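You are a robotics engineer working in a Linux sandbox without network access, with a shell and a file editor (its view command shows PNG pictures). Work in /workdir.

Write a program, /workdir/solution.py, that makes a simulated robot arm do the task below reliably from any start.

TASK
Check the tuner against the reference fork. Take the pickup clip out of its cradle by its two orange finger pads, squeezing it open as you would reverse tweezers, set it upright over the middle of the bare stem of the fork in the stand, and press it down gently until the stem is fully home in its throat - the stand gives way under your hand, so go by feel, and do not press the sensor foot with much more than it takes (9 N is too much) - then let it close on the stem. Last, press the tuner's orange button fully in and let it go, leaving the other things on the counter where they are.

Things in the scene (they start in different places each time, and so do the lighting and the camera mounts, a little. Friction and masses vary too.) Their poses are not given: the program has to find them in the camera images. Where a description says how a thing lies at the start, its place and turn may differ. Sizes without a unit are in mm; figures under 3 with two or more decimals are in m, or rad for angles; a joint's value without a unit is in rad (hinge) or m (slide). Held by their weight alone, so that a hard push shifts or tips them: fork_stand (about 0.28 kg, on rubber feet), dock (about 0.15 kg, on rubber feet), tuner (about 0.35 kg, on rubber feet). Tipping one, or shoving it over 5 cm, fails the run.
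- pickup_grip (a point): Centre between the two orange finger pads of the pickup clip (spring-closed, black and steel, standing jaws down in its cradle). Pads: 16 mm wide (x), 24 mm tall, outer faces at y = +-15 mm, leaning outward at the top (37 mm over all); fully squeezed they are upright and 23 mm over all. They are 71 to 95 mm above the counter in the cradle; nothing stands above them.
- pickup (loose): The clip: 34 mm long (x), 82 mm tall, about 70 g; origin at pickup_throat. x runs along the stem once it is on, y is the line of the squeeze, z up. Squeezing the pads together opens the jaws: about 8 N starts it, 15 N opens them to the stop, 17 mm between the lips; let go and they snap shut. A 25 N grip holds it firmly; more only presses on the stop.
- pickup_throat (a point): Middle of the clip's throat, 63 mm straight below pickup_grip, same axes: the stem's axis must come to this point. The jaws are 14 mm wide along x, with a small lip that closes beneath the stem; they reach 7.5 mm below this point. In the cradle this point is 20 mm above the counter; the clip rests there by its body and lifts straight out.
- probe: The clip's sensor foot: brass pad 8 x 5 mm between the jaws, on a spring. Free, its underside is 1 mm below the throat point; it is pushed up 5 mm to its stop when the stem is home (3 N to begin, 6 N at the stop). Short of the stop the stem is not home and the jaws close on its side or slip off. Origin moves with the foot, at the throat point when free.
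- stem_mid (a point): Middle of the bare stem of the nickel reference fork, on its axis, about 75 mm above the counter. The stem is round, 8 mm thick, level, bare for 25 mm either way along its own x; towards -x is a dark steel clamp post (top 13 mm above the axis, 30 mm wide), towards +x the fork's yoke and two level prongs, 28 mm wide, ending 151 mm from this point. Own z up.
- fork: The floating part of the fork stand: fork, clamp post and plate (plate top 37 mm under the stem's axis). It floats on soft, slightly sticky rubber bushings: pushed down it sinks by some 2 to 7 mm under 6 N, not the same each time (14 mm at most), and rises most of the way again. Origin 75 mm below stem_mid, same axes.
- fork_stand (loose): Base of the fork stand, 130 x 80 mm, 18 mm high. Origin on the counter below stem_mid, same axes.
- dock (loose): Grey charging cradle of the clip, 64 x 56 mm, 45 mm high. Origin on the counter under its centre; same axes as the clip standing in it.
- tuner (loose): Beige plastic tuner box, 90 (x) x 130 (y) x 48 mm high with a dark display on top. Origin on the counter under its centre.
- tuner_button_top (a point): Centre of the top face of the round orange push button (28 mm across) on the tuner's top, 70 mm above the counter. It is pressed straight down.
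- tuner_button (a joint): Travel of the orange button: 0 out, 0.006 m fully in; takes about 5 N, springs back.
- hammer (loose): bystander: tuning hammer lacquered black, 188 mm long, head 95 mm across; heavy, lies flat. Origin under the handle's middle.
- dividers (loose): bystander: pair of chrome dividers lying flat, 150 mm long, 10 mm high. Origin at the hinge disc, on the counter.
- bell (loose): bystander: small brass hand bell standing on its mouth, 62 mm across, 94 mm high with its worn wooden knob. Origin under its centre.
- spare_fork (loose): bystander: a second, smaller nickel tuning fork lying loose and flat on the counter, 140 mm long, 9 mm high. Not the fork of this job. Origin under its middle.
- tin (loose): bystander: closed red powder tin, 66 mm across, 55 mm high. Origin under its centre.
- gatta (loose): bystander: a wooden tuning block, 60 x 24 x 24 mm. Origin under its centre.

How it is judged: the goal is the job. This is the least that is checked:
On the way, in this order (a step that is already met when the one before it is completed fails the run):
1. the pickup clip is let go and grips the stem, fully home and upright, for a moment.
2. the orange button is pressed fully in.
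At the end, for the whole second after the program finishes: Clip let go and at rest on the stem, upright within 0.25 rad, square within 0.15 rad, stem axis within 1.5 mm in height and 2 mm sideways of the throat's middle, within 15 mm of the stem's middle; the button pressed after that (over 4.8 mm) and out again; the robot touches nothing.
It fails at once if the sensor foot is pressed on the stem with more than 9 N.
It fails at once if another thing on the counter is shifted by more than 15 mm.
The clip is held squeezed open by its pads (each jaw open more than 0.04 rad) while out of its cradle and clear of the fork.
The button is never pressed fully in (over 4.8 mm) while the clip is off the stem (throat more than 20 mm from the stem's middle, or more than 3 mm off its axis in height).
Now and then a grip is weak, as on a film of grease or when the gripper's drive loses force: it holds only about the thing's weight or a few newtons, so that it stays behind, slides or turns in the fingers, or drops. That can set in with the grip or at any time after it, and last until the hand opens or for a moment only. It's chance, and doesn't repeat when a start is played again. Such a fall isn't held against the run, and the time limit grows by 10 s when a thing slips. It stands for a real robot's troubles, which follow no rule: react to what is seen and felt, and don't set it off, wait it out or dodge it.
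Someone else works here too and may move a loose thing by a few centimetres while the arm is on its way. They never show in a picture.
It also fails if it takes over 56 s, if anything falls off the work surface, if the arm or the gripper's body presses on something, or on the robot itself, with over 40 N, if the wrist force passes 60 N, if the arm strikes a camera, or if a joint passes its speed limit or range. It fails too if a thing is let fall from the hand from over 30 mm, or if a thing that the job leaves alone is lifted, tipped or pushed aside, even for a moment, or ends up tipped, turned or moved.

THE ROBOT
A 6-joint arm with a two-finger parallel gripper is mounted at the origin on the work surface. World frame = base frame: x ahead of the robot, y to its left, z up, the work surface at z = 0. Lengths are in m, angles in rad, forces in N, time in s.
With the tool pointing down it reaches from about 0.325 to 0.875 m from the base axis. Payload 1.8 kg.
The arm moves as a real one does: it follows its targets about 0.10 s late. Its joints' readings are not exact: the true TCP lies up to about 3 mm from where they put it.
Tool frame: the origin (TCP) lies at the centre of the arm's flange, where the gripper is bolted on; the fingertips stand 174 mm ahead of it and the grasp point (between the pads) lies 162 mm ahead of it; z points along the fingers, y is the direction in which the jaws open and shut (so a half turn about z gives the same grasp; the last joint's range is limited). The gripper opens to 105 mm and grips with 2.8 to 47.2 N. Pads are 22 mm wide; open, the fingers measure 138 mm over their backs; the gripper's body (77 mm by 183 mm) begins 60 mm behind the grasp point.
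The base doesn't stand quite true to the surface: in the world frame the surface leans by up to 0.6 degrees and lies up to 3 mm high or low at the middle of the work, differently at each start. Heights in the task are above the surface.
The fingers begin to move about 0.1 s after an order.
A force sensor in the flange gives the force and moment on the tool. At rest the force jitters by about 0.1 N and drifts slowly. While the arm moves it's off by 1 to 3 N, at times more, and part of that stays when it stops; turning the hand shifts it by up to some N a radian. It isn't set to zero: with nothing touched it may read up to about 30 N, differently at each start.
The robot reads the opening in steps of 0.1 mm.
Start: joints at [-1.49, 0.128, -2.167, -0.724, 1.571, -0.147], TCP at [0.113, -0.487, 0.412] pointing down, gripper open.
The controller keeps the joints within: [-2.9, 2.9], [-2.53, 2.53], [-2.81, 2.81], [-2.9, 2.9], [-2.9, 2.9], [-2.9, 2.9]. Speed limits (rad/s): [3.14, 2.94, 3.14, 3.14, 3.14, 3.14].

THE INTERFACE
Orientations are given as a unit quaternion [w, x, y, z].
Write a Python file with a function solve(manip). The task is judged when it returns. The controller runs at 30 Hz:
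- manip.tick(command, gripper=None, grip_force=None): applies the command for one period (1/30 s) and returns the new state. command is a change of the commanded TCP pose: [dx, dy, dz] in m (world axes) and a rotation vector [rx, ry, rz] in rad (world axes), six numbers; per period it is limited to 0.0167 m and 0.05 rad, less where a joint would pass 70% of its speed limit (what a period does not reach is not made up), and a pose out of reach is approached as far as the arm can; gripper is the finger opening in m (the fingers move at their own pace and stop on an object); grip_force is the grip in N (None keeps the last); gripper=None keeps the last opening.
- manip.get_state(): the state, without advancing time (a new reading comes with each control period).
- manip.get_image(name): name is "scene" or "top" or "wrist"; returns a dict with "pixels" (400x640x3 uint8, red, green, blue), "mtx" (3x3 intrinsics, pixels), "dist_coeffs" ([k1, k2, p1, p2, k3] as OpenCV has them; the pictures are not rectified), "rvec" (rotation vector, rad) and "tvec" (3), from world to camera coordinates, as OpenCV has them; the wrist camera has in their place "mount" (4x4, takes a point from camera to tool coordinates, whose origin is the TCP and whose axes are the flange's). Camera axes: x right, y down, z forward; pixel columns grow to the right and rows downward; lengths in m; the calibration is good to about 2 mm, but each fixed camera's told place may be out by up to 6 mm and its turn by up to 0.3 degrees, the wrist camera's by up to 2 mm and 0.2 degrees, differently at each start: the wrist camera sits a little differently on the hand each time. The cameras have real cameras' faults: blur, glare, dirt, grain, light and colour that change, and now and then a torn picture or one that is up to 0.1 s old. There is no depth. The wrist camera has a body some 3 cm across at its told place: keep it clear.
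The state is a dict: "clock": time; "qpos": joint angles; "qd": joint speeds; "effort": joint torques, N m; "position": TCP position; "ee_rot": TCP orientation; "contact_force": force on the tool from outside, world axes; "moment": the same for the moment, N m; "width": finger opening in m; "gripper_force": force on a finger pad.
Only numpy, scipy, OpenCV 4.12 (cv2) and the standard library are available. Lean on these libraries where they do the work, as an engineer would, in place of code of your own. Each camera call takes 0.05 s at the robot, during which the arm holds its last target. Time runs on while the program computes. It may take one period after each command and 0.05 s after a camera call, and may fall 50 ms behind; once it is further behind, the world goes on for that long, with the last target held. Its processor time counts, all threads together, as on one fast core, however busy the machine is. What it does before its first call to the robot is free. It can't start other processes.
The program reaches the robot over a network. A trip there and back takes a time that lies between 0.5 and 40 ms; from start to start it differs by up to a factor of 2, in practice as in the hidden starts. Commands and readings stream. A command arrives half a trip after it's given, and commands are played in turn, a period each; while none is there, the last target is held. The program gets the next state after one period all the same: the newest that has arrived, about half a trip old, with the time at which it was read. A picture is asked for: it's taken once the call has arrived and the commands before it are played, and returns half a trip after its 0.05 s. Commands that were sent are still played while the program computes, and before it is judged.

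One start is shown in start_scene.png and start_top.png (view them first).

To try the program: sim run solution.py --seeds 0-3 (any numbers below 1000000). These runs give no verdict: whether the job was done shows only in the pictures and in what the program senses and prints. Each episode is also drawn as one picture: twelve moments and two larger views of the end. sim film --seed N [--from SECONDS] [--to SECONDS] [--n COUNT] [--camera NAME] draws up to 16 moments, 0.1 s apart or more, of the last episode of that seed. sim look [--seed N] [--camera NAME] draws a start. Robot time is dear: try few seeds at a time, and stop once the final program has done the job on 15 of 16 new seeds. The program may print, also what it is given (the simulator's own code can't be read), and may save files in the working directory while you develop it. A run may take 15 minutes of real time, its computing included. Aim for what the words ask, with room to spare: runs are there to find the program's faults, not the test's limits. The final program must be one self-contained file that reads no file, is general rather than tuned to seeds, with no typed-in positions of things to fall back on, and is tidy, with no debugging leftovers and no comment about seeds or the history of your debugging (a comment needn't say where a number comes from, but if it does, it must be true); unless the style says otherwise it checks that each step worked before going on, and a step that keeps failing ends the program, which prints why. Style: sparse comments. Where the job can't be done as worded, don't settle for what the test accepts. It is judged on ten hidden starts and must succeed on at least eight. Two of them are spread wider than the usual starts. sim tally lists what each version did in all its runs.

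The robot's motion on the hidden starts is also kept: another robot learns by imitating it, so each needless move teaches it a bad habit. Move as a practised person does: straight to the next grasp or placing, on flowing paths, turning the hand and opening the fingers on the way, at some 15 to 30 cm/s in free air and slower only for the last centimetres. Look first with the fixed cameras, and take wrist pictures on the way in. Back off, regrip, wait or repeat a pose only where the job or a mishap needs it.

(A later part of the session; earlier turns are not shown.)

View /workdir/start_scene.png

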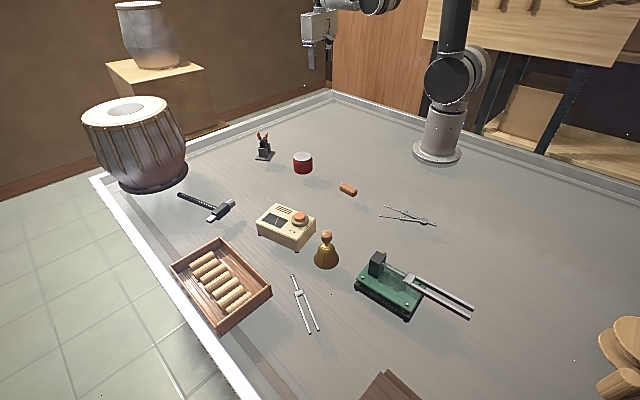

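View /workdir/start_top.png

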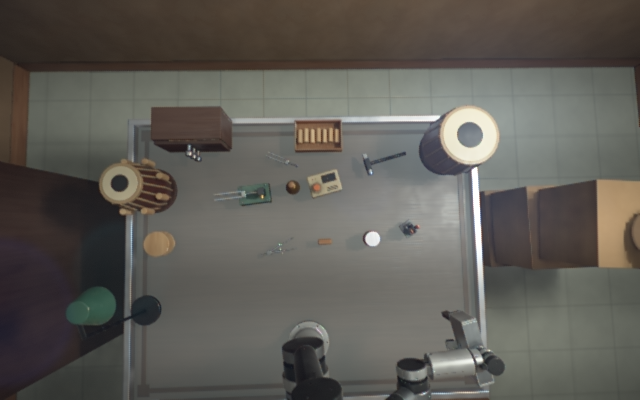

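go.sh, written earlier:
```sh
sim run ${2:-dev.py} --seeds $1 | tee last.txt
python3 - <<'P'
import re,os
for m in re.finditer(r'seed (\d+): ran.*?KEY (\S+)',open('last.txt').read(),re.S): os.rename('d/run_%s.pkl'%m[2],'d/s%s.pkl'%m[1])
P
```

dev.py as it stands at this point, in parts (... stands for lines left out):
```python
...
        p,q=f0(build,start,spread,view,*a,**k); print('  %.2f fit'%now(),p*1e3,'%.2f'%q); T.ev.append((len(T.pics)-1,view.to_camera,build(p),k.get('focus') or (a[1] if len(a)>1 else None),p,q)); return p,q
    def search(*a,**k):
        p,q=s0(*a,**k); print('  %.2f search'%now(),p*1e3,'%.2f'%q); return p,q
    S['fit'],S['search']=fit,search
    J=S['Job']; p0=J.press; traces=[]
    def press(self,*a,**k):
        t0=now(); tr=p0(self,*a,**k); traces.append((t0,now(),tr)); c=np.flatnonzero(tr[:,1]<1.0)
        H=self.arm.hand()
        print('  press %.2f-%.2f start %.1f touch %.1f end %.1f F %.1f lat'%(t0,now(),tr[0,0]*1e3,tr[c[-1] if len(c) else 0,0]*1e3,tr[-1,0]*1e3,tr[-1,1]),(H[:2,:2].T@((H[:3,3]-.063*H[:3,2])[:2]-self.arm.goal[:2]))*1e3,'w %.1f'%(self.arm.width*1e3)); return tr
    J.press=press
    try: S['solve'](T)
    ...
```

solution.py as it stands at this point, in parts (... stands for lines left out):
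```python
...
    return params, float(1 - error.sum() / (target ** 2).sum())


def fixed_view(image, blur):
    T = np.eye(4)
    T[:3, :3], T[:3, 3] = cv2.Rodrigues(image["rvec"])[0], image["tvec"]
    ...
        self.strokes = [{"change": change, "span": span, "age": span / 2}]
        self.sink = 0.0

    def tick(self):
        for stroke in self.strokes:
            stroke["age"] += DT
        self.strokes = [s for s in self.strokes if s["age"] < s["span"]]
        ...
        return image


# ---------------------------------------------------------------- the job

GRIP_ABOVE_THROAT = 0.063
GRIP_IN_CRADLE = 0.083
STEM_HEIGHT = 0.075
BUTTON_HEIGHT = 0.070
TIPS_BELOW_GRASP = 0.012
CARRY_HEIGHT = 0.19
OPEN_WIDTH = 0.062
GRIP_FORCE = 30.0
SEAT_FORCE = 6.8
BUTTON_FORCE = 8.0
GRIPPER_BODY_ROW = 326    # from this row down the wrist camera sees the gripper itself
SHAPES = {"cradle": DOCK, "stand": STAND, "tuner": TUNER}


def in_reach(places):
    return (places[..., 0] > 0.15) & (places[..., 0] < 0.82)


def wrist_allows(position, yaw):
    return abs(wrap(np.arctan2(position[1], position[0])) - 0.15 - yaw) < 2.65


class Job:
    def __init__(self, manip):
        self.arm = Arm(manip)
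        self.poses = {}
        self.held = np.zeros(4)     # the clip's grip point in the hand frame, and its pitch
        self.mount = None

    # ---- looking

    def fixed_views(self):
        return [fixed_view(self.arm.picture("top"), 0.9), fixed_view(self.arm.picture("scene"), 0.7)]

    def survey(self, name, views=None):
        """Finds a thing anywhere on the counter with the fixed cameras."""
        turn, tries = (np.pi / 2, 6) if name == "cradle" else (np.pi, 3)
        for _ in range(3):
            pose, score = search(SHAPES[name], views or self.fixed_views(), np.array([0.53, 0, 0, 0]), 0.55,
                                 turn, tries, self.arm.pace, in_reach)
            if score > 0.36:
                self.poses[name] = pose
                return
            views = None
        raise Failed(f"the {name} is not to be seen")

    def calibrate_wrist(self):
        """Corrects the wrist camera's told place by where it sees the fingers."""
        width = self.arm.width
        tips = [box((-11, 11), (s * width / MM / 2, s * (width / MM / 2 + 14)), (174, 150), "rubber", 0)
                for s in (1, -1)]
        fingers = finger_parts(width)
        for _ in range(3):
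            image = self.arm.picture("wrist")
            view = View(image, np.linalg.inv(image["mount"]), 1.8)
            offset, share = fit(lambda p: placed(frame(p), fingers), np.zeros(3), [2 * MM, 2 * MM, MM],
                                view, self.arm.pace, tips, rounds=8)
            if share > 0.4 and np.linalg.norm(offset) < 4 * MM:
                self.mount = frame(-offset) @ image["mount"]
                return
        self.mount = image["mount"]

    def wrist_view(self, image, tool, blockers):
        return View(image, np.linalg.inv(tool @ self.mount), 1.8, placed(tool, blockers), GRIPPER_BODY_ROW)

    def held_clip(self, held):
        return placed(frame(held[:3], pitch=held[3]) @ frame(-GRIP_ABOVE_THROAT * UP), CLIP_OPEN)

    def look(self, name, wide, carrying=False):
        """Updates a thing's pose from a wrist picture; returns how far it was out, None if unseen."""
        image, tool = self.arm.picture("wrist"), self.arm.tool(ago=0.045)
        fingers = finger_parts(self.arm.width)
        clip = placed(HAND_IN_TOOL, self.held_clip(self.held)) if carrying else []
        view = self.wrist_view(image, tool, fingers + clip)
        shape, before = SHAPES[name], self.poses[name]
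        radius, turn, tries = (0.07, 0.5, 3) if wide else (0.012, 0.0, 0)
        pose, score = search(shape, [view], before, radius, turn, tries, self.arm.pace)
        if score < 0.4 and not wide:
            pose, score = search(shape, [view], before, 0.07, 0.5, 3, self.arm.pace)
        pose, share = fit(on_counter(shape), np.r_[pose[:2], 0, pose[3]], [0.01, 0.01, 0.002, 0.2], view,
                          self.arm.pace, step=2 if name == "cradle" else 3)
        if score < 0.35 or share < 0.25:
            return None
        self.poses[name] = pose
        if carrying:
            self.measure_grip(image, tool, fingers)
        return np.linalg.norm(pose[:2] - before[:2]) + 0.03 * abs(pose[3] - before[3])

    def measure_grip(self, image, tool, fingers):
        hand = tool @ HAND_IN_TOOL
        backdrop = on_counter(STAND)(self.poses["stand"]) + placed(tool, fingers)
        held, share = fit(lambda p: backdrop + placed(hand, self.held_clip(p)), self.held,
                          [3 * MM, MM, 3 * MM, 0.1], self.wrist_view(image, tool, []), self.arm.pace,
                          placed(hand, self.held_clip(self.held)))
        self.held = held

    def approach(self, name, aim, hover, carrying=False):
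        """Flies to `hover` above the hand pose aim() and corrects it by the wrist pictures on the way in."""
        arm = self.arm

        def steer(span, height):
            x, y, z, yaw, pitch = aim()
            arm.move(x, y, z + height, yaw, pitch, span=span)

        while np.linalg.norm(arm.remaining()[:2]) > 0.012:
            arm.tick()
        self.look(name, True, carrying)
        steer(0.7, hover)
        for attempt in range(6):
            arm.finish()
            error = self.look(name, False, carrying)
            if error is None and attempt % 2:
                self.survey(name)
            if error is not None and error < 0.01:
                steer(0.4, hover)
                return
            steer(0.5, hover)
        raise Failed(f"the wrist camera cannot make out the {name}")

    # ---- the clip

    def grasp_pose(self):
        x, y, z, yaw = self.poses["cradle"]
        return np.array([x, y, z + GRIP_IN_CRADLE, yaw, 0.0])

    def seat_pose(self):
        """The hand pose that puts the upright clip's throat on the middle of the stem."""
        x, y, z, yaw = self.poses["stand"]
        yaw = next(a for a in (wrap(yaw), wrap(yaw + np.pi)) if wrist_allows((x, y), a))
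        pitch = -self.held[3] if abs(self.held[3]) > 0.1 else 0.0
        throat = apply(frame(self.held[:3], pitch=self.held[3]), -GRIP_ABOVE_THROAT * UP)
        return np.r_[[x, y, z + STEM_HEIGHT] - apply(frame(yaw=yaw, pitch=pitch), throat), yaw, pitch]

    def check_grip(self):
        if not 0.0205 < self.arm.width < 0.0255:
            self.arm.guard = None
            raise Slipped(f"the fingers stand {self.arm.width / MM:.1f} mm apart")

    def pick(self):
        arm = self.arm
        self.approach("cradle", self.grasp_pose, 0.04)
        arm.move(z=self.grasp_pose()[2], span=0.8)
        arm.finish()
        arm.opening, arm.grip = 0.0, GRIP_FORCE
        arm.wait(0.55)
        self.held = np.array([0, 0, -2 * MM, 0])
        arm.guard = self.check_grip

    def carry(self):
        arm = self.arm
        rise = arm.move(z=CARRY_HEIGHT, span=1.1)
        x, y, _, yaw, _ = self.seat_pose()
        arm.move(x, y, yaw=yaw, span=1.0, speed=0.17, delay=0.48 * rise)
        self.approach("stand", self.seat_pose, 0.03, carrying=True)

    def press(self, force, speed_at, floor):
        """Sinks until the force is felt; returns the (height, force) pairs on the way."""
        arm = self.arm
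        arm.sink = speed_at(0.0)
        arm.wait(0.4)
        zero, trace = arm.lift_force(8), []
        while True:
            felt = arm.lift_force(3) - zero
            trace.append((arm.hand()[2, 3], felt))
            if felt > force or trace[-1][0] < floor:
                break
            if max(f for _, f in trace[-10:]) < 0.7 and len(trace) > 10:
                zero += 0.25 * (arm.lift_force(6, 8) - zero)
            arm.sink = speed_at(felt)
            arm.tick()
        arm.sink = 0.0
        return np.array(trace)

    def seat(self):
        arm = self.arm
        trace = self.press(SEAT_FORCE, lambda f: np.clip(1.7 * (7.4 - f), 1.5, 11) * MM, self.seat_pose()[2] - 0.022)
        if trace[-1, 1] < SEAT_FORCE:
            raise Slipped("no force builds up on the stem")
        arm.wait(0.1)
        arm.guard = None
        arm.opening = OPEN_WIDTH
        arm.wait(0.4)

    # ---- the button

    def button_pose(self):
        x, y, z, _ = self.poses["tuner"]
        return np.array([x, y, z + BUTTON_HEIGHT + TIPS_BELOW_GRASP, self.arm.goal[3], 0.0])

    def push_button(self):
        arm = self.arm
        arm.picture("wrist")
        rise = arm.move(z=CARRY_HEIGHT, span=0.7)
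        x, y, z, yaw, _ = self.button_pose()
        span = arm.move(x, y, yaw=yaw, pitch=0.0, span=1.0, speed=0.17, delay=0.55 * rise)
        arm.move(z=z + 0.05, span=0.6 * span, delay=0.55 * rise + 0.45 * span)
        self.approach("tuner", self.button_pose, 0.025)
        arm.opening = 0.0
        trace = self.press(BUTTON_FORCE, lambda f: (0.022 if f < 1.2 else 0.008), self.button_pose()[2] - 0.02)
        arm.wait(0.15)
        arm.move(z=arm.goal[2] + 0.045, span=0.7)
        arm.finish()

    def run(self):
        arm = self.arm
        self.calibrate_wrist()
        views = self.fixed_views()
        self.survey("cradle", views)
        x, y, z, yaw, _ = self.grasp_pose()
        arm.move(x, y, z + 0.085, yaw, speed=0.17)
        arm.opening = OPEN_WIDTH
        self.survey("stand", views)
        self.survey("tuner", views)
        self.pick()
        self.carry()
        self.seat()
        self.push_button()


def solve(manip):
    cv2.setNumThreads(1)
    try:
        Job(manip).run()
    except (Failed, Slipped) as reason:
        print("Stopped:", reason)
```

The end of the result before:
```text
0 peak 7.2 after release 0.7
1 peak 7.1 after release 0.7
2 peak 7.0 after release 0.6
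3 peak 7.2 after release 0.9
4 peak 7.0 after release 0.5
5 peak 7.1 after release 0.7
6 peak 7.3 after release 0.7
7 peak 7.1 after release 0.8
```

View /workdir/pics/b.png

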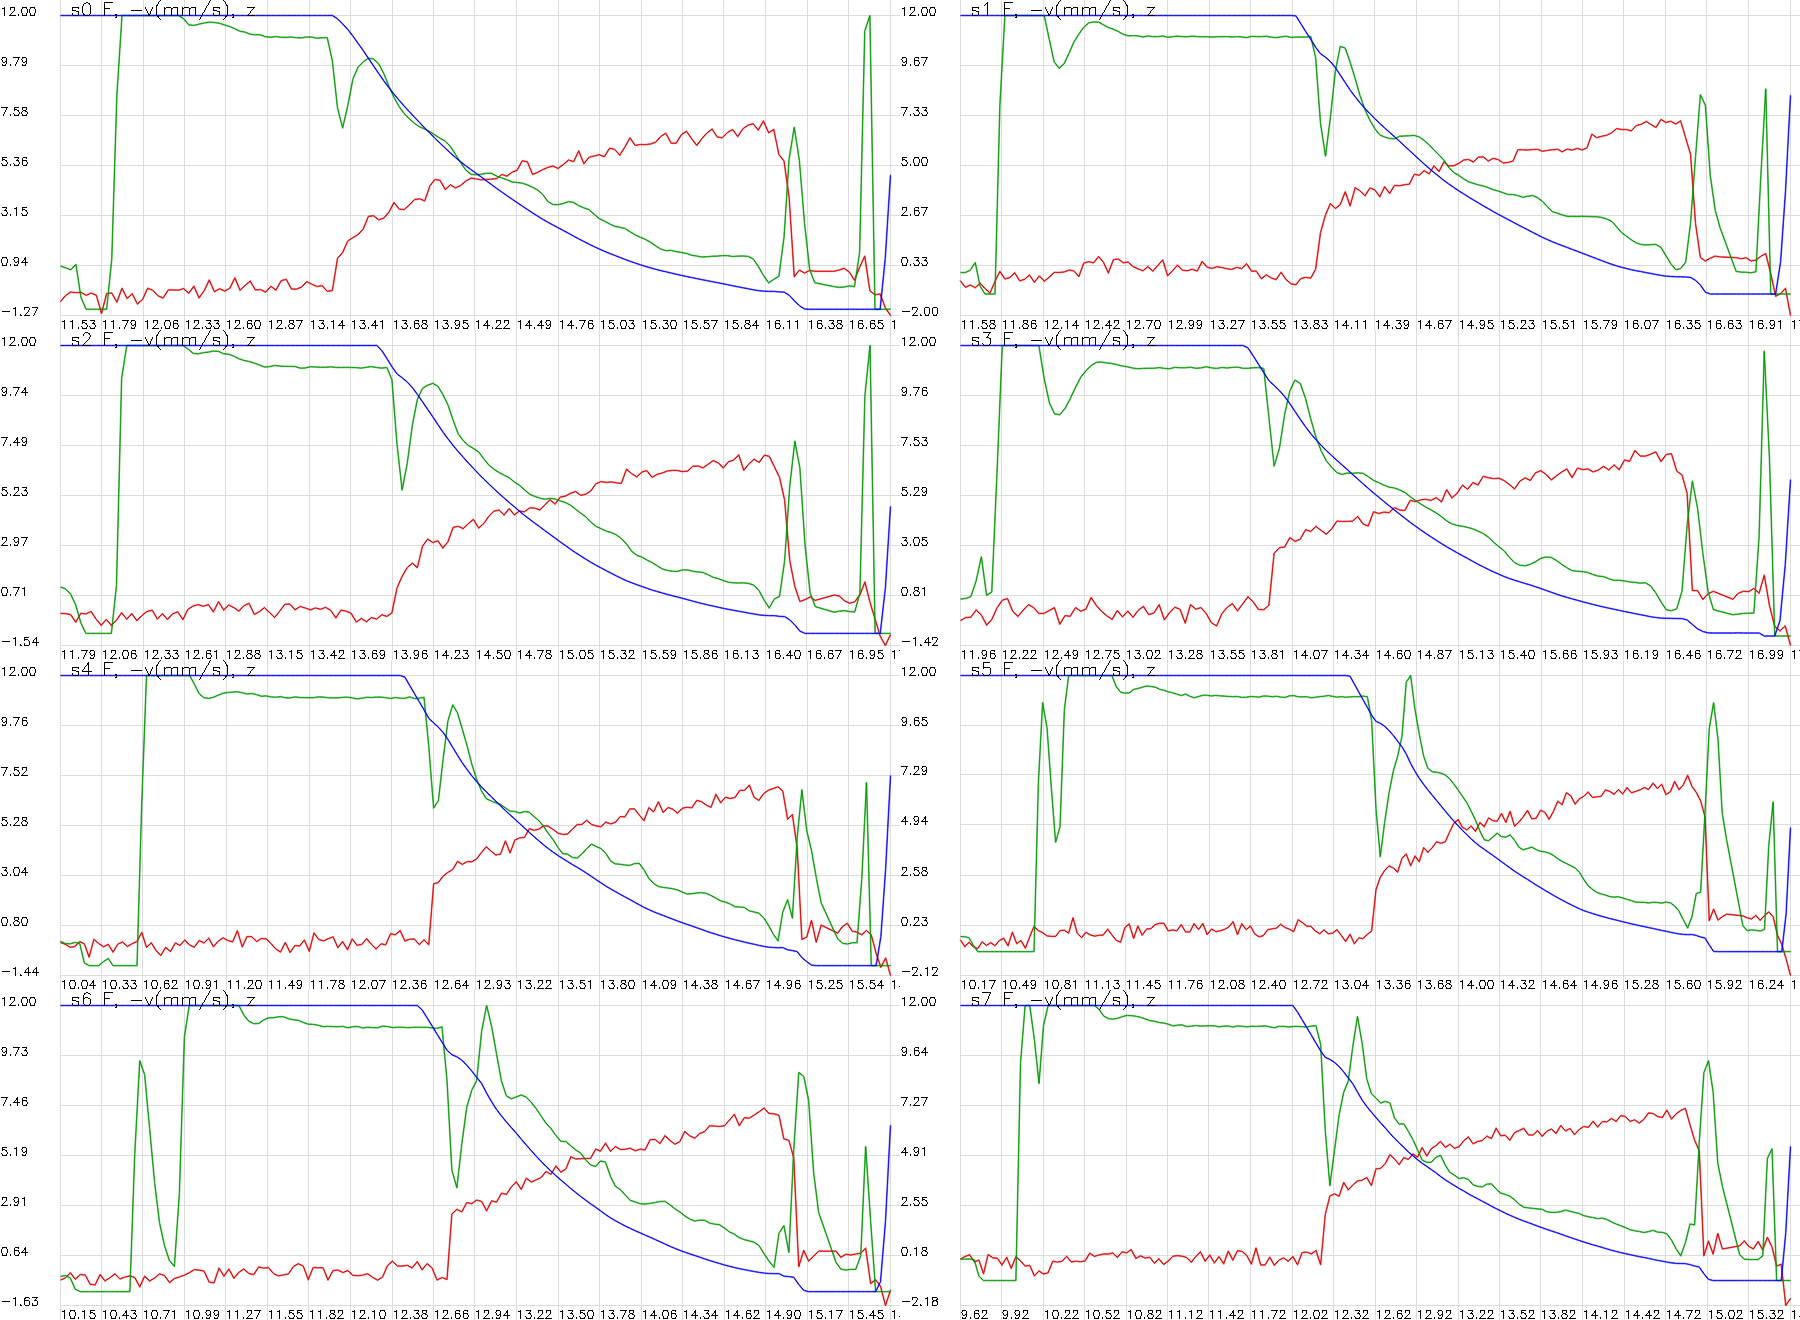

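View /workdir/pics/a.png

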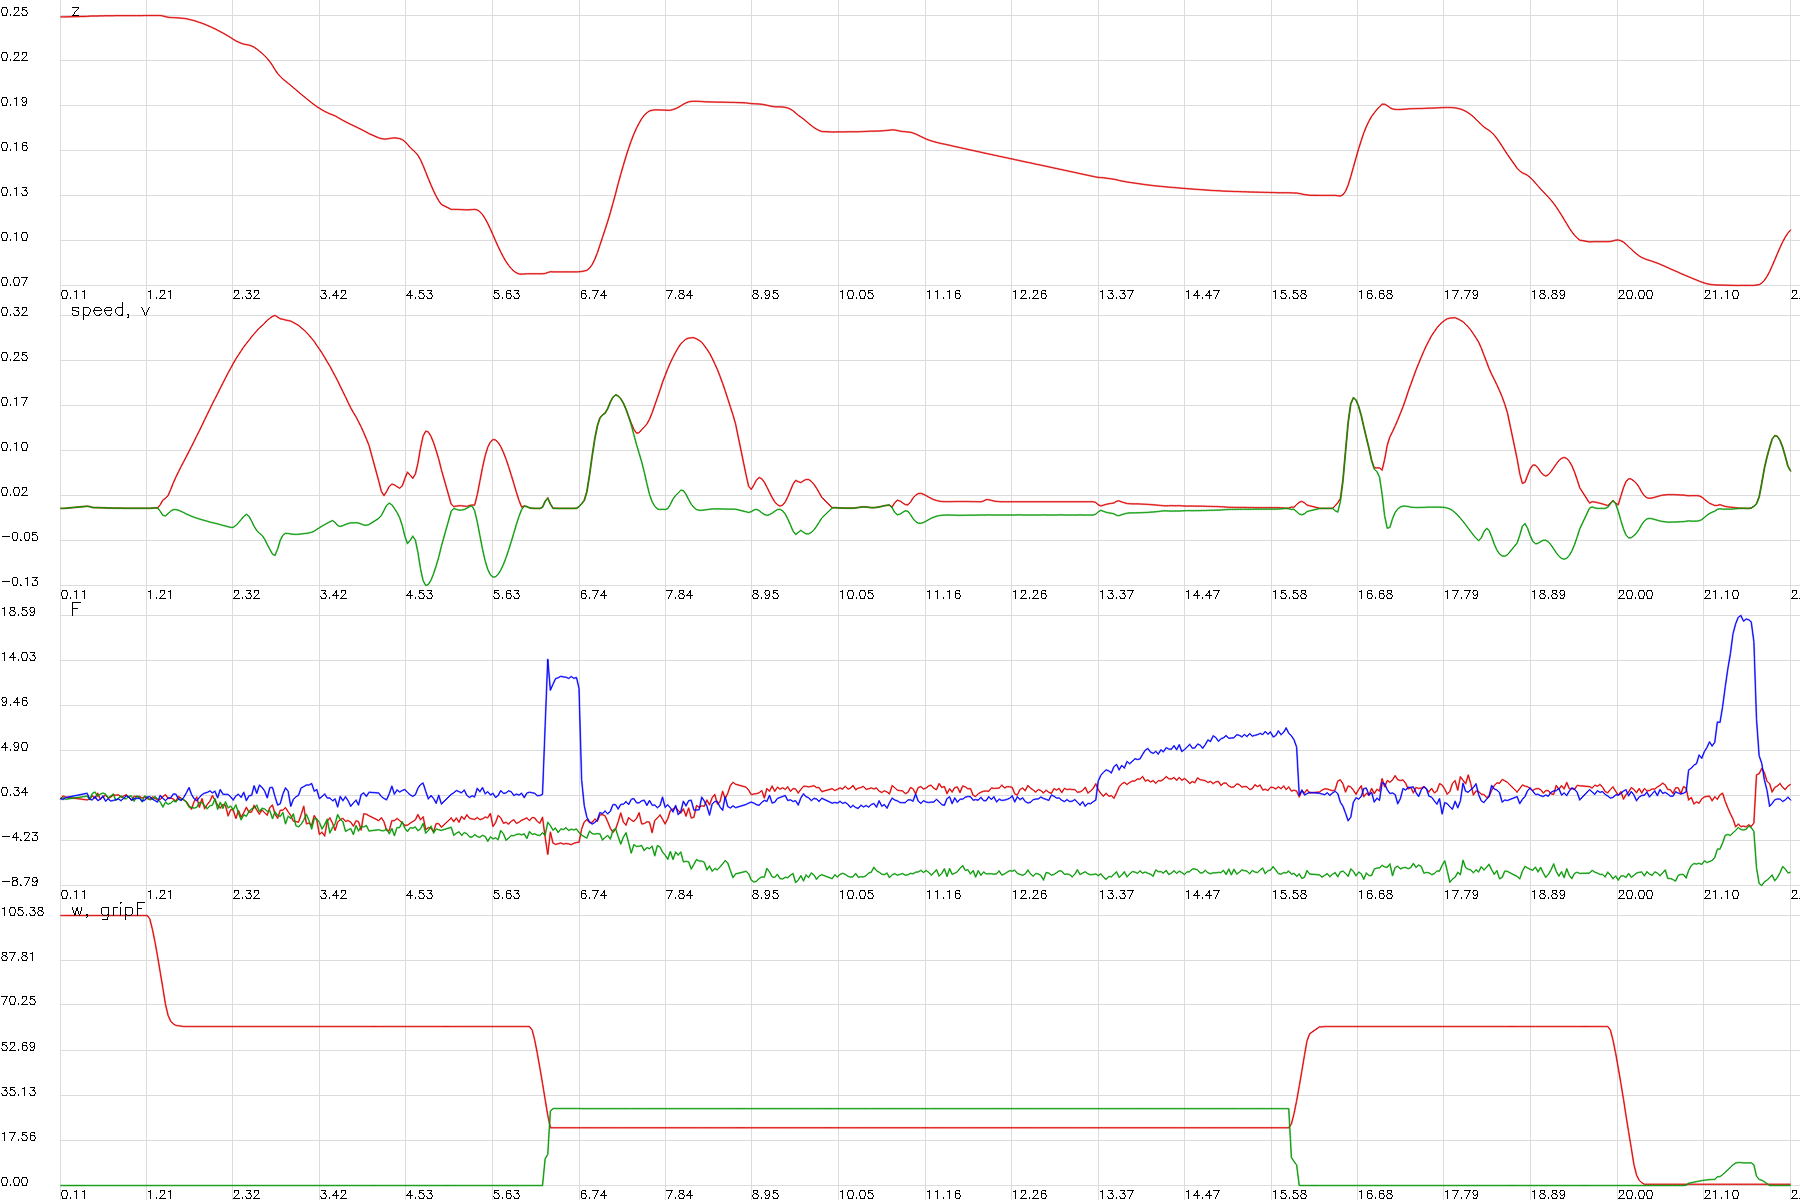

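```bash
cd /workdir; python3 - <<'E'
s=open('solution.py').read()
def R(a,b):
    global s
    assert s.count(a)==1,a
    s=s.replace(a,b)
R('''def fixed_view(''','''def pads_show(view, parts):
    """Whether the picture is orange where the drawing has the clip's pads."""
    window = view.window(parts, 4, 1)
    labels = view.draw(parts, window, 1, 1) // 2 * 2
    pixels, clear = view.crop(view.pixels, window, 1), view.crop(view.clear, window, 1) > 0
    warmth = (pixels[..., 0] - pixels[..., 1]) / (pixels[..., 0] + pixels[..., 1] + 20)
    pads, body = (warmth[clear & np.isin(labels, [LABELS[m] for m in materials])]
                  for materials in (("orange", "orange2"), ("black",)))
    return np.mean(pads) - np.median(body) if min(len(pads), len(body)) > 10 else 0.0


def fixed_view(''')
R('''    def tick(self):
''','''    def catch_up(self):
        """Makes up for commands that the controller cut short; for use when the hand is slow."""
        error = self.tool()[:3, 3] - self.sent[:3, 3]
        if np.linalg.norm(error[:2]) > 5 * MM:
            self.sent[:2, 3] += error[:2]
            self.strokes.append({"change": np.r_[-error[:2], 0, 0, 0], "span": 0.6, "age": 0.0})

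    def tick(self):
''')
s=s[:s.index("# ---------------------------------------------------------------- the job")]+'''# ---------------------------------------------------------------- the job

GRIP_ABOVE_THROAT = 0.063
GRIP_IN_CRADLE = 0.083
STEM_HEIGHT = 0.075
FOOT_TRAVEL = 0.005
BUTTON_HEIGHT = 0.070
TIPS_BELOW_GRASP = 0.012
CARRY_HEIGHT = 0.19
CREEP = 0.012
OPEN_WIDTH = 0.058
GRIP_FORCE = 30.0
SEAT_FORCE = 7.0
BUTTON_FORCE = 7.5
GRIPPER_BODY_ROW = 326      # from this row down the wrist camera sees the gripper itself
HELD_WELL = np.array([0, 0, -2 * MM, 0])    # the clip's grip point in the hand frame, and its pitch
SHAPES = {"cradle": DOCK, "stand": STAND, "tuner": TUNER}


def on_work_area(places):
    return (places[..., 0] > 0.15) & (places[..., 0] < 0.82)


def wrist_allows(position, yaw):
    return abs(np.arctan2(position[1], position[0]) - 0.15 - yaw) < 2.65


def held_clip(held):
    return placed(frame(held[:3], pitch=held[3]) @ frame(-GRIP_ABOVE_THROAT * UP), CLIP_OPEN)


def travel(trace, low, high):
    """How far the hand sank while the force rose from `low` to `high`."""
    heights = [trace[np.flatnonzero(np.r_[True, trace[1:, 1] < force])[-1], 0] for force in (low, high)]
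    return heights[0] - heights[1]


class Job:
    def __init__(self, manip):
        self.arm = Arm(manip)
        self.poses = {}
        self.held = HELD_WELL
        self.mount = None
        self.taken_at = None

    # ---- looking

    def fixed_views(self):
        return [fixed_view(self.arm.picture("top"), 0.9), fixed_view(self.arm.picture("scene"), 0.7)]

    def survey(self, name, views=None):
        """Finds a thing anywhere on the counter with the fixed cameras."""
        turn, tries = (np.pi / 2, 6) if name == "cradle" else (np.pi, 3)
        for _ in range(3):
            pose, score = search(SHAPES[name], views or self.fixed_views(), np.array([0.53, 0, 0, 0]), 0.55,
                                 turn, tries, self.arm.pace, on_work_area)
            if score > 0.36:
                self.poses[name] = pose
                return
            views = None
        raise Failed(f"the fixed cameras do not show the {name}")

    def calibrate_wrist(self):
        """Corrects the wrist camera's told place by where it sees the fingers."""
        width = self.arm.width
        tips = [box((-11, 11), (s * width / MM / 2, s * (width / MM / 2 + 14)), (174, 150), "rubber", 0)
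                for s in (1, -1)]
        fingers = finger_parts(width)
        for _ in range(3):
            image = self.arm.picture("wrist")
            view = View(image, np.linalg.inv(image["mount"]), 1.8)
            offset, share = fit(lambda p: placed(frame(p), fingers), np.zeros(3), [2 * MM, 2 * MM, MM],
                                view, self.arm.pace, tips, rounds=8)
            if share > 0.4 and np.linalg.norm(offset) < 4 * MM:
                self.mount = frame(-offset) @ image["mount"]
                return
        self.mount = image["mount"]

    def snap(self):
        """A wrist picture, with the tool's pose and the fingers' shapes at the time."""
        image, tool = self.arm.picture("wrist"), self.arm.tool(ago=0.045)
        return image, tool, placed(tool, finger_parts(self.arm.width))

    def wrist_view(self, image, tool, blockers=()):
        return View(image, np.linalg.inv(tool @ self.mount), 1.8, blockers, GRIPPER_BODY_ROW)

    def look(self, name):
        """Updates a thing's pose from a wrist picture; returns how far it was out, None if unseen."""
        image, tool, fingers = self.snap()
        clip = placed(tool @ HAND_IN_TOOL, held_clip(self.held)) if name == "stand" else []
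        view = self.wrist_view(image, tool, fingers + clip)
        shape, before = SHAPES[name], self.poses[name]
        pose, score = search(shape, [view], before, 0.08, 0.5, 2, self.arm.pace)
        pose, share = fit(on_counter(shape), np.r_[pose[:2], 0, pose[3]], [0.01, 0.01, 0.002, 0.2], view,
                          self.arm.pace, step=2 if name == "cradle" else 3)
        if score < 0.4 or share < 0.3:
            return None
        if name == "cradle" and pads_show(view, on_counter(shape)(pose)) < 0.04:
            return None
        self.poses[name] = pose
        if name == "stand" and not self.measure_grip(image, tool, fingers):
            return None
        return np.linalg.norm(pose[:2] - before[:2]) + 0.05 * abs(pose[3] - before[3])

    def measure_grip(self, image, tool, fingers):
        """Finds how the clip sits in the fingers."""
        hand, view = tool @ HAND_IN_TOOL, self.wrist_view(image, tool)
        backdrop = on_counter(STAND)(self.poses["stand"]) + fingers

        def scene(held):
            return backdrop + placed(hand, held_clip(held))

        held, share = fit(scene, HELD_WELL, [3 * MM, 0.5 * MM, 2 * MM, 0.1], view, self.arm.pace,
                          placed(hand, held_clip(HELD_WELL)))
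        pads_show(view, scene(held))
        self.held = held
        return True

    # ---- moving

    def fly(self, aim, height, delay=0.0):
        """Starts the long stroke to `height` above the hand pose `aim`, coming down only late."""
        x, y, z, yaw, pitch = aim
        span = self.arm.move(x, y, yaw=yaw, pitch=pitch, span=0.9, speed=0.17, delay=delay)
        self.arm.move(z=z + height, span=0.7 * span, delay=delay + 0.45 * span)

    def approach(self, name, aim, height):
        """Ends a flight `height` above aim(), creeping down, corrected by wrist pictures on the way in."""
        arm = self.arm

        def steer(span, rise=None):
            x, y, z, yaw, pitch = aim()
            arm.move(x, y, None if rise is None else z + rise, yaw, pitch, span=span, speed=0.12)

        while np.linalg.norm(arm.remaining()[:2]) > 0.012:
            arm.tick()
        self.look(name)
        for attempt in range(6):
            steer(0.7, height + 0.7 * CREEP)
            arm.finish(early=0.7)
            arm.sink = CREEP
            arm.finish()
            arm.catch_up()
            error = self.look(name)
            if error is not None and error < 0.008 and not arm.strokes:
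                steer(0.4)
                return
            arm.sink = 0.0
            if error is None and attempt % 2:
                self.survey(name)
        raise Failed(f"the wrist camera cannot make out the {name}")

    def press(self, force, speed_at, floor):
        """Sinks until `force` is felt, the force stalls or `floor` is reached; returns (height, force) pairs."""
        arm = self.arm
        arm.sink = speed_at(0.0)
        arm.wait(0.2)
        zero, trace = arm.lift_force(8), []
        while True:
            height, felt = arm.hand()[2, 3], arm.lift_force(3) - zero
            trace.append((height, felt))
            earlier = [f for z, f in trace if 5 * MM < z - height < 6 * MM]
            stalled = bool(earlier) and min(earlier) > 1.2 and felt < np.mean(earlier) + 0.3
            if felt > force or height < floor or stalled:
                arm.sink = 0.0
                return np.array(trace)
            if len(trace) > 8 and max(f for _, f in trace[-12:]) < 0.7:
                zero += 0.15 * (arm.lift_force(6, 8) - zero)
            arm.sink = speed_at(felt)
            arm.tick()

    # ---- the clip

    def grasp_pose(self):
        x, y, z, yaw = self.poses["cradle"]
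        return np.array([x, y, z + GRIP_IN_CRADLE - MM, yaw, 0.0])

    def seat_pose(self):
        """The hand pose that puts the upright clip's throat on the middle of the stem."""
        x, y, z, yaw = self.poses["stand"]
        yaw = next(a for a in (wrap(yaw), wrap(yaw + np.pi)) if wrist_allows((x, y), a))
        pitch = -self.held[3] if abs(self.held[3]) > 0.1 else 0.0
        throat = apply(frame(self.held[:3], pitch=self.held[3]), -GRIP_ABOVE_THROAT * UP)
        return np.r_[[x, y, z + STEM_HEIGHT] - apply(frame(yaw=yaw, pitch=pitch), throat), yaw, pitch]

    def squeezed(self):
        return 0.0205 < self.arm.width < 0.0255

    def check_grip(self):
        if not self.squeezed():
            self.arm.guard = None
            raise Slipped(f"the fingers stand {self.arm.width / MM:.1f} mm apart")

    def release(self, width=OPEN_WIDTH):
        self.arm.guard, self.arm.opening = None, width
        for _ in range(30):
            self.arm.tick()
            if self.arm.width > width - 3 * MM:
                return
        raise Failed("the fingers do not open")

    def squeeze(self):
        arm = self.arm
        for attempt in range(3):
            if attempt:
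                self.release(0.046)
            arm.opening, arm.grip = 0.0, GRIP_FORCE
            for _ in range(20):
                arm.tick()
                if self.squeezed() and arm.states[-1]["gripper_force"] > 0.6 * GRIP_FORCE:
                    self.held, arm.guard = HELD_WELL, self.check_grip
                    return
            if arm.width < 0.0205:
                break
        raise Slipped("the clip does not squeeze open")

    def pick(self):
        arm = self.arm
        self.approach("cradle", self.grasp_pose, 0.04)
        arm.sink = 0.0
        arm.move(z=self.grasp_pose()[2], span=0.7)
        arm.finish()
        self.taken_at = arm.goal.copy()
        self.squeeze()

    def carry(self):
        arm = self.arm
        low = arm.goal[2] - arm.remaining()[2] < CARRY_HEIGHT - 0.06
        rise = arm.move(z=CARRY_HEIGHT, span=1.1 if low else 0.5)
        x, y, _, yaw, pitch = self.seat_pose()
        arm.move(x, y, yaw=yaw, pitch=pitch, span=0.9, speed=0.17, delay=0.48 * rise)
        arm.wait(0.48 * rise)
        self.approach("stand", self.seat_pose, 0.027)

    def seat(self):
        """Presses the clip home by feel and lets it close."""
        trace = self.press(SEAT_FORCE, lambda f: np.clip(1.8 * (7.7 - f) * MM, 1.5 * MM, CREEP),
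                           self.seat_pose()[2] - 0.016)
        if trace[-1, 1] < SEAT_FORCE:
            raise Slipped("the clip slides up in the fingers")
        if travel(trace, 2.0, SEAT_FORCE) < FOOT_TRAVEL:
            raise Slipped("the clip met something hard before its foot had travelled")
        self.arm.wait(0.1)
        self.release()

    def clip_on_stem(self, image, tool, fingers):
        """The clip's (x, y, z, roll, pitch) relative to the middle of the stem, None if it is not there."""
        view = self.wrist_view(image, tool, fingers)
        stand = on_counter(STAND)(self.poses["stand"])
        stem = frame(self.poses["stand"][:3] + STEM_HEIGHT * UP, self.poses["stand"][3])

        def clip(p):
            return placed(stem @ frame(p[:3], pitch=p[4], roll=p[3]), CLIP_ON_STEM)

        pose, share = fit(lambda p: stand + clip(p), np.zeros(5), [4 * MM, 0.7 * MM, MM, 0.1, 0.05], view,
                          self.arm.pace, clip(np.zeros(5)), rounds=8)
        return pose if share > 0.3 and pads_show(view, clip(pose)) > 0.04 else None

    def withdraw(self):
        """Rises off the clip, checking on the way that it sits on the stem."""
        shot = self.snap()
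        self.arm.move(z=CARRY_HEIGHT, span=0.9)
        pose = self.clip_on_stem(*shot)
        if pose is None or abs(pose[0]) > 0.012 or np.hypot(*pose[3:]) > 0.2:
            raise Slipped("the clip does not sit upright on the stem")

    def regrip_on_stem(self):
        arm = self.arm
        self.release(0.046)
        x, y, z, yaw = self.poses["stand"]
        arm.move(z=z + STEM_HEIGHT + GRIP_ABOVE_THROAT + FOOT_TRAVEL - MM, span=0.3)
        arm.finish()
        self.squeeze()

    def put_back(self):
        """Returns the weakly held clip to its cradle."""
        arm = self.arm
        x, y, z, yaw, _ = self.taken_at
        if np.linalg.norm(arm.goal[:2] - (x, y)) > 4 * MM:
            rise = arm.move(z=max(arm.goal[2], CARRY_HEIGHT - 0.01), speed=0.1)
            self.fly(self.taken_at, 0.075, delay=0.5 * rise)
        else:
            arm.move(x, y, yaw=yaw)
        arm.finish(early=0.2)
        self.press(2.5, lambda f: 0.03 if arm.goal[2] > z + 0.02 else CREEP, z - 0.002)
        self.release()

    def recover(self):
        """Deals with a slip; returns True if the clip is firmly in the hand afterwards."""
        arm = self.arm
        arm.guard = None
        arm.halt()
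        arm.finish()
        offset = arm.hand()[:3, 3] - self.seat_pose()[:3]
        if np.linalg.norm(offset[:2]) < 0.01 and offset[2] < FOOT_TRAVEL + MM and arm.width > 0.015:
            self.regrip_on_stem()
            return True
        if self.squeezed():
            arm.guard = self.check_grip
            return True
        if arm.width > 0.015:
            self.put_back()
        self.release()
        rise = arm.move(z=max(arm.goal[2], self.grasp_pose()[2] + 0.06), span=0.6)
        self.fly(self.grasp_pose(), 0.06, delay=0.4 * rise)
        return False

    def fit_clip(self):
        in_hand = False
        for attempt in range(5):
            try:
                if attempt:
                    in_hand = self.recover()
                if not in_hand:
                    self.pick()
                self.carry()
                self.seat()
                self.withdraw()
                return
            except Slipped as reason:
                print(f"Mishap at {self.arm.states[-1]['clock']:.1f} s: {reason}")
        raise Failed("the clip keeps slipping")

    # ---- the button

    def button_pose(self):
        """Over the button, turned no more than keeps the gripper's body off the clip."""
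        x, y, z, _ = self.poses["tuner"]
        to_clip = self.poses["stand"][:3] - (x, y, 0)
        yaws = [self.arm.goal[3] + turn for turn in sorted(np.arange(-15, 16) / 10, key=abs)]
        yaws = [yaw for yaw in yaws if wrist_allows((x, y), yaw)]
        gaps = [min(0.035, np.max(np.abs(apply(frame(yaw=-yaw), to_clip)[:2]) - (0.039, 0.092))) for yaw in yaws]
        return np.array([x, y, z + BUTTON_HEIGHT + TIPS_BELOW_GRASP, yaws[np.argmax(gaps)], 0.0])

    def push_button(self):
        arm = self.arm
        self.fly(self.button_pose(), 0.055, delay=max(0.0, arm.time_left() - 0.4))
        for _ in range(3):
            self.approach("tuner", self.button_pose, 0.03)
            arm.opening = 0.0
            trace = self.press(BUTTON_FORCE, lambda f: np.interp(f, (1, 2, 4.5), (0.022, 0.012, 0.003)),
                               self.button_pose()[2] - 0.02)
            arm.wait(0.1)
            arm.move(z=arm.goal[2] + 0.045, span=0.7)
            arm.finish()
            if trace[-1, 1] > BUTTON_FORCE and travel(trace, 1.0, BUTTON_FORCE) > 0.0045:
                arm.wait(0.1)
                return
            print("The button did not go fully in")
            self.release()
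        raise Failed("the button does not go in")

    def run(self):
        self.calibrate_wrist()
        views = self.fixed_views()
        self.survey("cradle", views)
        x, y, z, yaw, _ = self.grasp_pose()
        span = self.arm.move(x, y, yaw=yaw, speed=0.17)
        self.arm.move(z=z + 0.075, span=span + 0.3)
        self.arm.opening = OPEN_WIDTH
        self.survey("stand", views)
        self.survey("tuner", views)
        self.fit_clip()
        self.push_button()


def solve(manip):
    cv2.setNumThreads(1)
    try:
        Job(manip).run()
        print("Done: the clip is on the stem and the button has been pressed")
    except Failed as reason:
        print("Stopped:", reason)
'''
open('solution.py','w').write(s)
s=open('dev.py').read()
s=s.replace("    S['fit'],S['search']=fit,search\n","""    S['fit'],S['search']=fit,search
    w0=S['pads_show']
    def pads(*a):
        r=w0(*a); print('       pads %.3f'%r); return r
    S['pads_show']=pads
""")
open('dev.py','w').write(s)
E
cat > sq.py <<'E'
import re
t=open('last.txt').read()
t=re.sub(r'search \[[^\]]*\] (\S+)\n\s+\S+ fit',r'S\1',t); t=re.sub(r'\n\s+pads',' pads',t); t=re.sub(r'.*(KEY|printed|drawn).*\n','',t); t=re.sub(r'peaks \([^)]*\)','',t); t=re.sub(r' +',' ',t)
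print(t)
E
sed -i 's/| tee last.txt/> last.txt; python3 sq.py/' go.sh; bash go.sh 8-15
```

```text
seed 8: ran (23.42 s, 0.06 s of it while the program computed)
 : {'wrist_N': 12.11, 'joint_speed': 0.28}; upsets: ['fork_stand was moved 16 mm at 8.7 s']
 0.14 fit [ 0.4 -0.8 -0.9] 0.56
 1.02 search [ 560. -195. 0. -261.8] 0.59
 2.02 search [ 500. 198. 0. 1832.6] 0.71
 2.82 search [ 500. -283. 0. 0.] 0.50
 3.88 S0.78 [ 557.9 -188.1 -0.8 -257.4] 0.86 pads 0.169
 4.77 S0.74 [ 557.3 -188.2 -1.4 -278.7] 0.76 pads 0.167
 9.17 S0.77 [ 505.1 217.2 -0.8 1859. ] 0.71
 9.37 fit [-1.7 -0. -1.9 10. ] 0.72 pads 0.170
 10.27 S0.80 [ 504.7 216. 0.1 1848.9] 0.66
 10.43 fit [ -1. -0. -1.6 -10.2] 0.64 pads 0.171
 press 10.43-14.60 start 165.1 touch 140.1 end 129.0 F 7.1 lat [ 0.3 -0.4] w 22.5
 15.32 fit [ 1.8 -1.4 0.2 -11.3 11.7] 0.64 pads 0.186
 18.38 S0.74 [ 498.7 -277.7 -3.6 22.7] 0.62
 19.38 S0.70 [ 498.3 -276.2 -0.2 14.3] 0.49
 press 19.48-21.18 start 106.8 touch 82.1 end 76.4 F 7.6 lat [ 0. -0.3] w 0.4
 Done: the clip is on the stem and the button has been pressed
seed 9: ran (22.99 s, 0.06 s of it while the program computed)
 : {'wrist_N': 13.45, 'joint_speed': 0.29}; upsets: ['fork_stand was moved 22 mm at 8.5 s']
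 0.14 fit [ 0.6 0.8 -0.9] 0.61
 1.02 search [ 584. -154. 0. 0.] 0.61
 2.02 search [ 541. 140. 0. 1832.6] 0.61
 2.82 search [ 557. -250. 0. 0.] 0.58
 4.11 S0.78 [ 581.2 -157.9 -2.6 62.3] 0.85 pads 0.179
 5.01 S0.75 [ 580.4 -158.3 -1.8 66.7] 0.60 pads 0.195
 9.00 S0.74 [ 521.2 133.3 -0.6 1861. ] 0.75
 9.20 fit [ -1.4 -0.7 -3.3 -20. ] 0.78 pads 0.211
 10.09 S0.79 [ 520.9 133.3 -1.4 1852.8] 0.70
 10.22 fit [-1. -0.9 -3.1 27.9] 0.78 pads 0.215
 press 10.22-14.59 start 165.5 touch 139.6 end 128.9 F 7.0 lat [ 0.3 -0.4] w 22.5
 15.32 fit [ 0.6 -0.6 0.5 -23.3 21.9] 0.36 pads 0.200
 17.82 S0.79 [ 554. -252.9 -3.5 22.6] 0.72
 18.78 S0.78 [ 554.1 -252.1 -1.7 24.2] 0.64
 press 18.88-20.75 start 106.9 touch 81.6 end 76.1 F 7.6 lat [-0.8 0.1] w 0.4
 Done: the clip is on the stem and the button has been pressed
seed 10: ran (21.89 s, 0.06 s of it while the program computed)
 : {'wrist_N': 11.82, 'joint_speed': 0.27}
 0.10 fit [-0.2 -0.8 -0. ] 0.64
 0.97 search [ 500. -269. 0. 0.] 0.74
 2.03 search [ 690. 158. 0. 1309.] 0.48
 2.83 search [455. -55. 0. 261.8] 0.65
 3.35 S0.79 [ 500.9 -268.1 -0.7 35.8] 0.87 pads 0.185
 4.23 S0.77 [ 500.2 -268.1 0.1 56.3] 0.69 pads 0.178
 8.38 S0.77 [ 689.5 162. -0.1 1171.6] 0.62
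 8.58 fit [ -2. 0.1 -2. -46.3] 0.53 pads 0.203
 9.47 S0.81 [ 688.4 161.4 -2.5 1156.8] 0.64
 9.67 fit [ -1. -0.1 -1.3 -14.8] 0.55 pads 0.195
 press 9.67-13.83 start 163.8 touch 141.5 end 130.9 F 7.2 lat [1.1 0. ] w 22.5
 14.53 fit [ 0.7 -1. 2.2 -24.1 18. ] 0.57 pads 0.188
 16.64 S0.74 [448.9 -59.3 -1.8 364.8] 0.64
 17.62 S0.75 [452.2 -57.1 -3.6 359.7] 0.51
 press 17.76-19.66 start 107.8 touch 84.2 end 78.7 F 8.0 lat [ 0.5 -1.6] w 0.4
 Done: the clip is on the stem and the button has been pressed
seed 11: ran (21.82 s, 0.06 s of it while the program computed)
 : {'wrist_N': 14.09, 'joint_speed': 0.41}
 0.17 fit [-0.8 0.7 0.1] 0.70
 1.05 search [ 429. 15. 0. -261.8] 0.55
 2.05 search [ 586. 3. 0. 1047.2] 0.56
 2.88 search [ 633. -265. 0. 0.] 0.68
 4.24 S0.75 [ 430.5 15.7 -0.1 -191.1] 0.72 pads 0.156
 5.13 S0.73 [ 429.8 16.5 -2.5 -187.9] 0.68 pads 0.161
 8.40 S0.75 [ 589. 6.4 -2.7 1027.4] 0.66
 8.57 fit [ -2.1 0.1 -3.3 -26.9] 0.57 pads 0.193
 9.47 S0.72 [ 587.1 6.5 -3.1 1022.3] 0.71
 9.63 fit [ -2.2 -0. -3.9 -28.5] 0.63 pads 0.197
 press 9.63-13.87 start 163.0 touch 141.1 end 129.5 F 7.1 lat [ 0.7 -0.4] w 22.5
 14.59 fit [ -0.7 -1.1 1.7 -16.8 42.1] 0.55 pads 0.198
 16.48 S0.71 [ 639.3 -261.9 -3.8 -39.6] 0.56
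 17.44 S0.74 [ 638.9 -263.4 -6.8 -45.9] 0.62
 press 17.57-19.57 start 106.3 touch 80.4 end 74.4 F 7.9 lat [ 1.4 -1. ] w 0.4
 Done: the clip is on the stem and the button has been pressed
seed 12: ran (22.48 s, 0.05 s of it while the program computed)
 : {'wrist_N': 11.39, 'joint_speed': 0.24}
 0.17 fit [ 0.9 -0.1 -1.3] 0.51
 1.04 search [ 613. -298. 0. -261.8] 0.71
 2.14 search [ 653. 115. 0. 1309.] 0.47
 3.04 search [570. -60. 0. 523.6] 0.68
 3.93 S0.76 [ 614.4 -297.7 -0.9 -308.1] 0.87 pads 0.192
 4.87 S0.73 [ 614.2 -297.3 0.7 -319.2] 0.73 pads 0.184
 8.82 S0.70 [ 649.6 116.6 0.5 1206.8] 0.65
 9.03 fit [ -3.7 -1.1 -3.3 -55.4] 0.78 pads 0.204
 9.93 S0.73 [ 649.5 115.3 -2.4 1191.3] 0.74
 10.12 fit [ -4. -1.2 -4.5 -54.9] 0.77 pads 0.196
 press 10.12-14.19 start 165.6 touch 141.5 end 130.6 F 7.0 lat [ 0.2 -0.6] w 22.5
 14.92 fit [ 1.8 0.1 2.4 -2.3 -11.4] 0.76 pads 0.205
 16.42 S0.57 [568.4 -68.2 -4.3 529.8] 0.50
 17.41 S0.68 [571.7 -60.4 -1.6 517.8] 0.43
 18.44 S0.67 [571.4 -59.7 -1. 514.6] 0.47
 press 18.57-20.24 start 109.8 touch 82.6 end 77.7 F 8.4 lat [ 0.5 -0.9] w 0.4
 Done: the clip is on the stem and the button has been pressed
seed 13: ran (21.24 s, 0.12 s of it while the program computed)
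 : {'wrist_N': 13.73, 'joint_speed': 0.29}; upsets: ['fork_stand was moved 32 mm at 6.0 s']
 0.17 fit [ 0.6 1.2 -0.9] 0.63
 1.07 search [ 666. -192. 0. 0.] 0.68
 2.11 search [ 644. 75. 0. 1309.] 0.58
 3.02 search [ 454. -125. 0. 261.8] 0.59
 4.48 S0.83 [ 668.6 -191.7 -0.7 -9.1] 0.88 pads 0.166
 5.40 S0.79 [ 668. -191.4 -0.1 -1.2] 0.73 pads 0.173
 8.79 S0.76 [ 629. 50. -2.6 1305.4] 0.78
 8.99 fit [ -1.4 0.1 -2.8 -10.1] 0.76 pads 0.199
 9.88 S0.76 [ 627.6 47.9 -3.5 1279.9] 0.77
 10.07 fit [-1.7 -0.2 -3.9 6.6] 0.77 pads 0.202
 press 10.07-13.81 start 162.1 touch 143.4 end 132.5 F 7.0 lat [-0. -0.6] w 22.5
 14.47 fit [ 1.2 -0.6 4.2 -14.5 32.9] 0.81 pads 0.201
 16.25 S0.82 [ 458.8 -122.1 -2.5 164.1] 0.73
 17.18 S0.85 [ 458.3 -124.3 -5.6 152. ] 0.74
 press 17.27-19.01 start 107.7 touch 82.3 end 77.0 F 7.7 lat [ 0.4 -0.5] w 0.4
 Done: the clip is on the stem and the button has been pressed
seed 14: ran (22.81 s, 0.06 s of it while the program computed)
 : {'wrist_N': 10.28, 'joint_speed': 0.32}
 0.17 fit [ 0.1 0.7 -1.4] 0.63
 1.06 search [595. -77. 0. 785.4] 0.68
 2.09 search [ 685. 80. 0. 1832.6] 0.49
 2.96 search [ 465. -385. 0. -261.8] 0.70
 4.44 S0.77 [595.9 -78.4 0.5 730. ] 0.84 pads 0.192
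 5.36 S0.76 [596. -78.3 0.6 692.7] 0.70 pads 0.181
 8.51 S0.64 [ 686.9 81.5 -2.3 1939.8] 0.64
 8.71 fit [ -2.5 -0.2 -2.4 -10. ] 0.67 pads 0.171
 9.59 S0.69 [ 685.9 80.2 -1.1 1933.6] 0.53
 9.79 fit [ -2.7 -0.4 -2.7 -23.1] 0.48 pads 0.155
 press 9.79-13.79 start 162.0 touch 143.1 end 131.6 F 7.1 lat [ 0.1 -0.3] w 22.5
 14.41 fit [ -0.2 -0. 0.4 -17.1 16.3] 0.63 pads 0.146
 17.59 S0.78 [ 468.1 -388.3 -4.4 -292.2] 0.68
 18.61 S0.73 [ 468.4 -388.7 -3.7 -294. ] 0.49
 press 18.71-20.57 start 106.6 touch 82.7 end 77.1 F 7.8 lat [-0.4 -0.5] w 0.4
 Done: the clip is on the stem and the button has been pressed
seed 15: ran (22.47 s, 0.11 s of it while the program computed)
 : {'wrist_N': 12.13, 'joint_speed': 0.25}
 0.14 fit [ 1. -1.4 -1.7] 0.62
 1.05 search [525. -35. 0. 261.8] 0.72
 2.18 search [ 680. 165. 0. 1047.2] 0.71
 3.10 search [ 588. -290. 0. 523.6] 0.57
 4.36 S0.80 [528.3 -34.9 1.5 279.3] 0.75 pads 0.171
 5.25 S0.66 [527.7 -34.6 -0. 231.4] 0.64 pads 0.133
 8.35 S0.70 [ 682.5 169.6 -2.7 1061. ] 0.75
 8.52 fit [ -2.3 -0.2 -2.4 -12.9] 0.67 pads 0.233
 9.41 S0.65 [ 680.2 166.6 -3.3 1040.9] 0.83
 9.61 fit [ -2.1 -0.4 -3.6 -11.2] 0.83 pads 0.228
 press 9.61-13.54 start 164.0 touch 144.5 end 133.1 F 7.1 lat [ 0.5 -0.4] w 22.5
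 14.27 fit [ 1.4 -0.1 1.4 -1. -10.5] 0.75 pads 0.236
 17.17 S0.52 [ 587.4 -299.3 -7.1 596.8] 0.47
 18.16 S0.55 [ 588. -299. -6.1 604.8] 0.33
 press 18.29-20.23 start 103.0 touch 77.6 end 71.9 F 7.7 lat [-0.4 -1. ] w 0.4
 Done: the clip is on the stem and the button has been pressed
8 run
```

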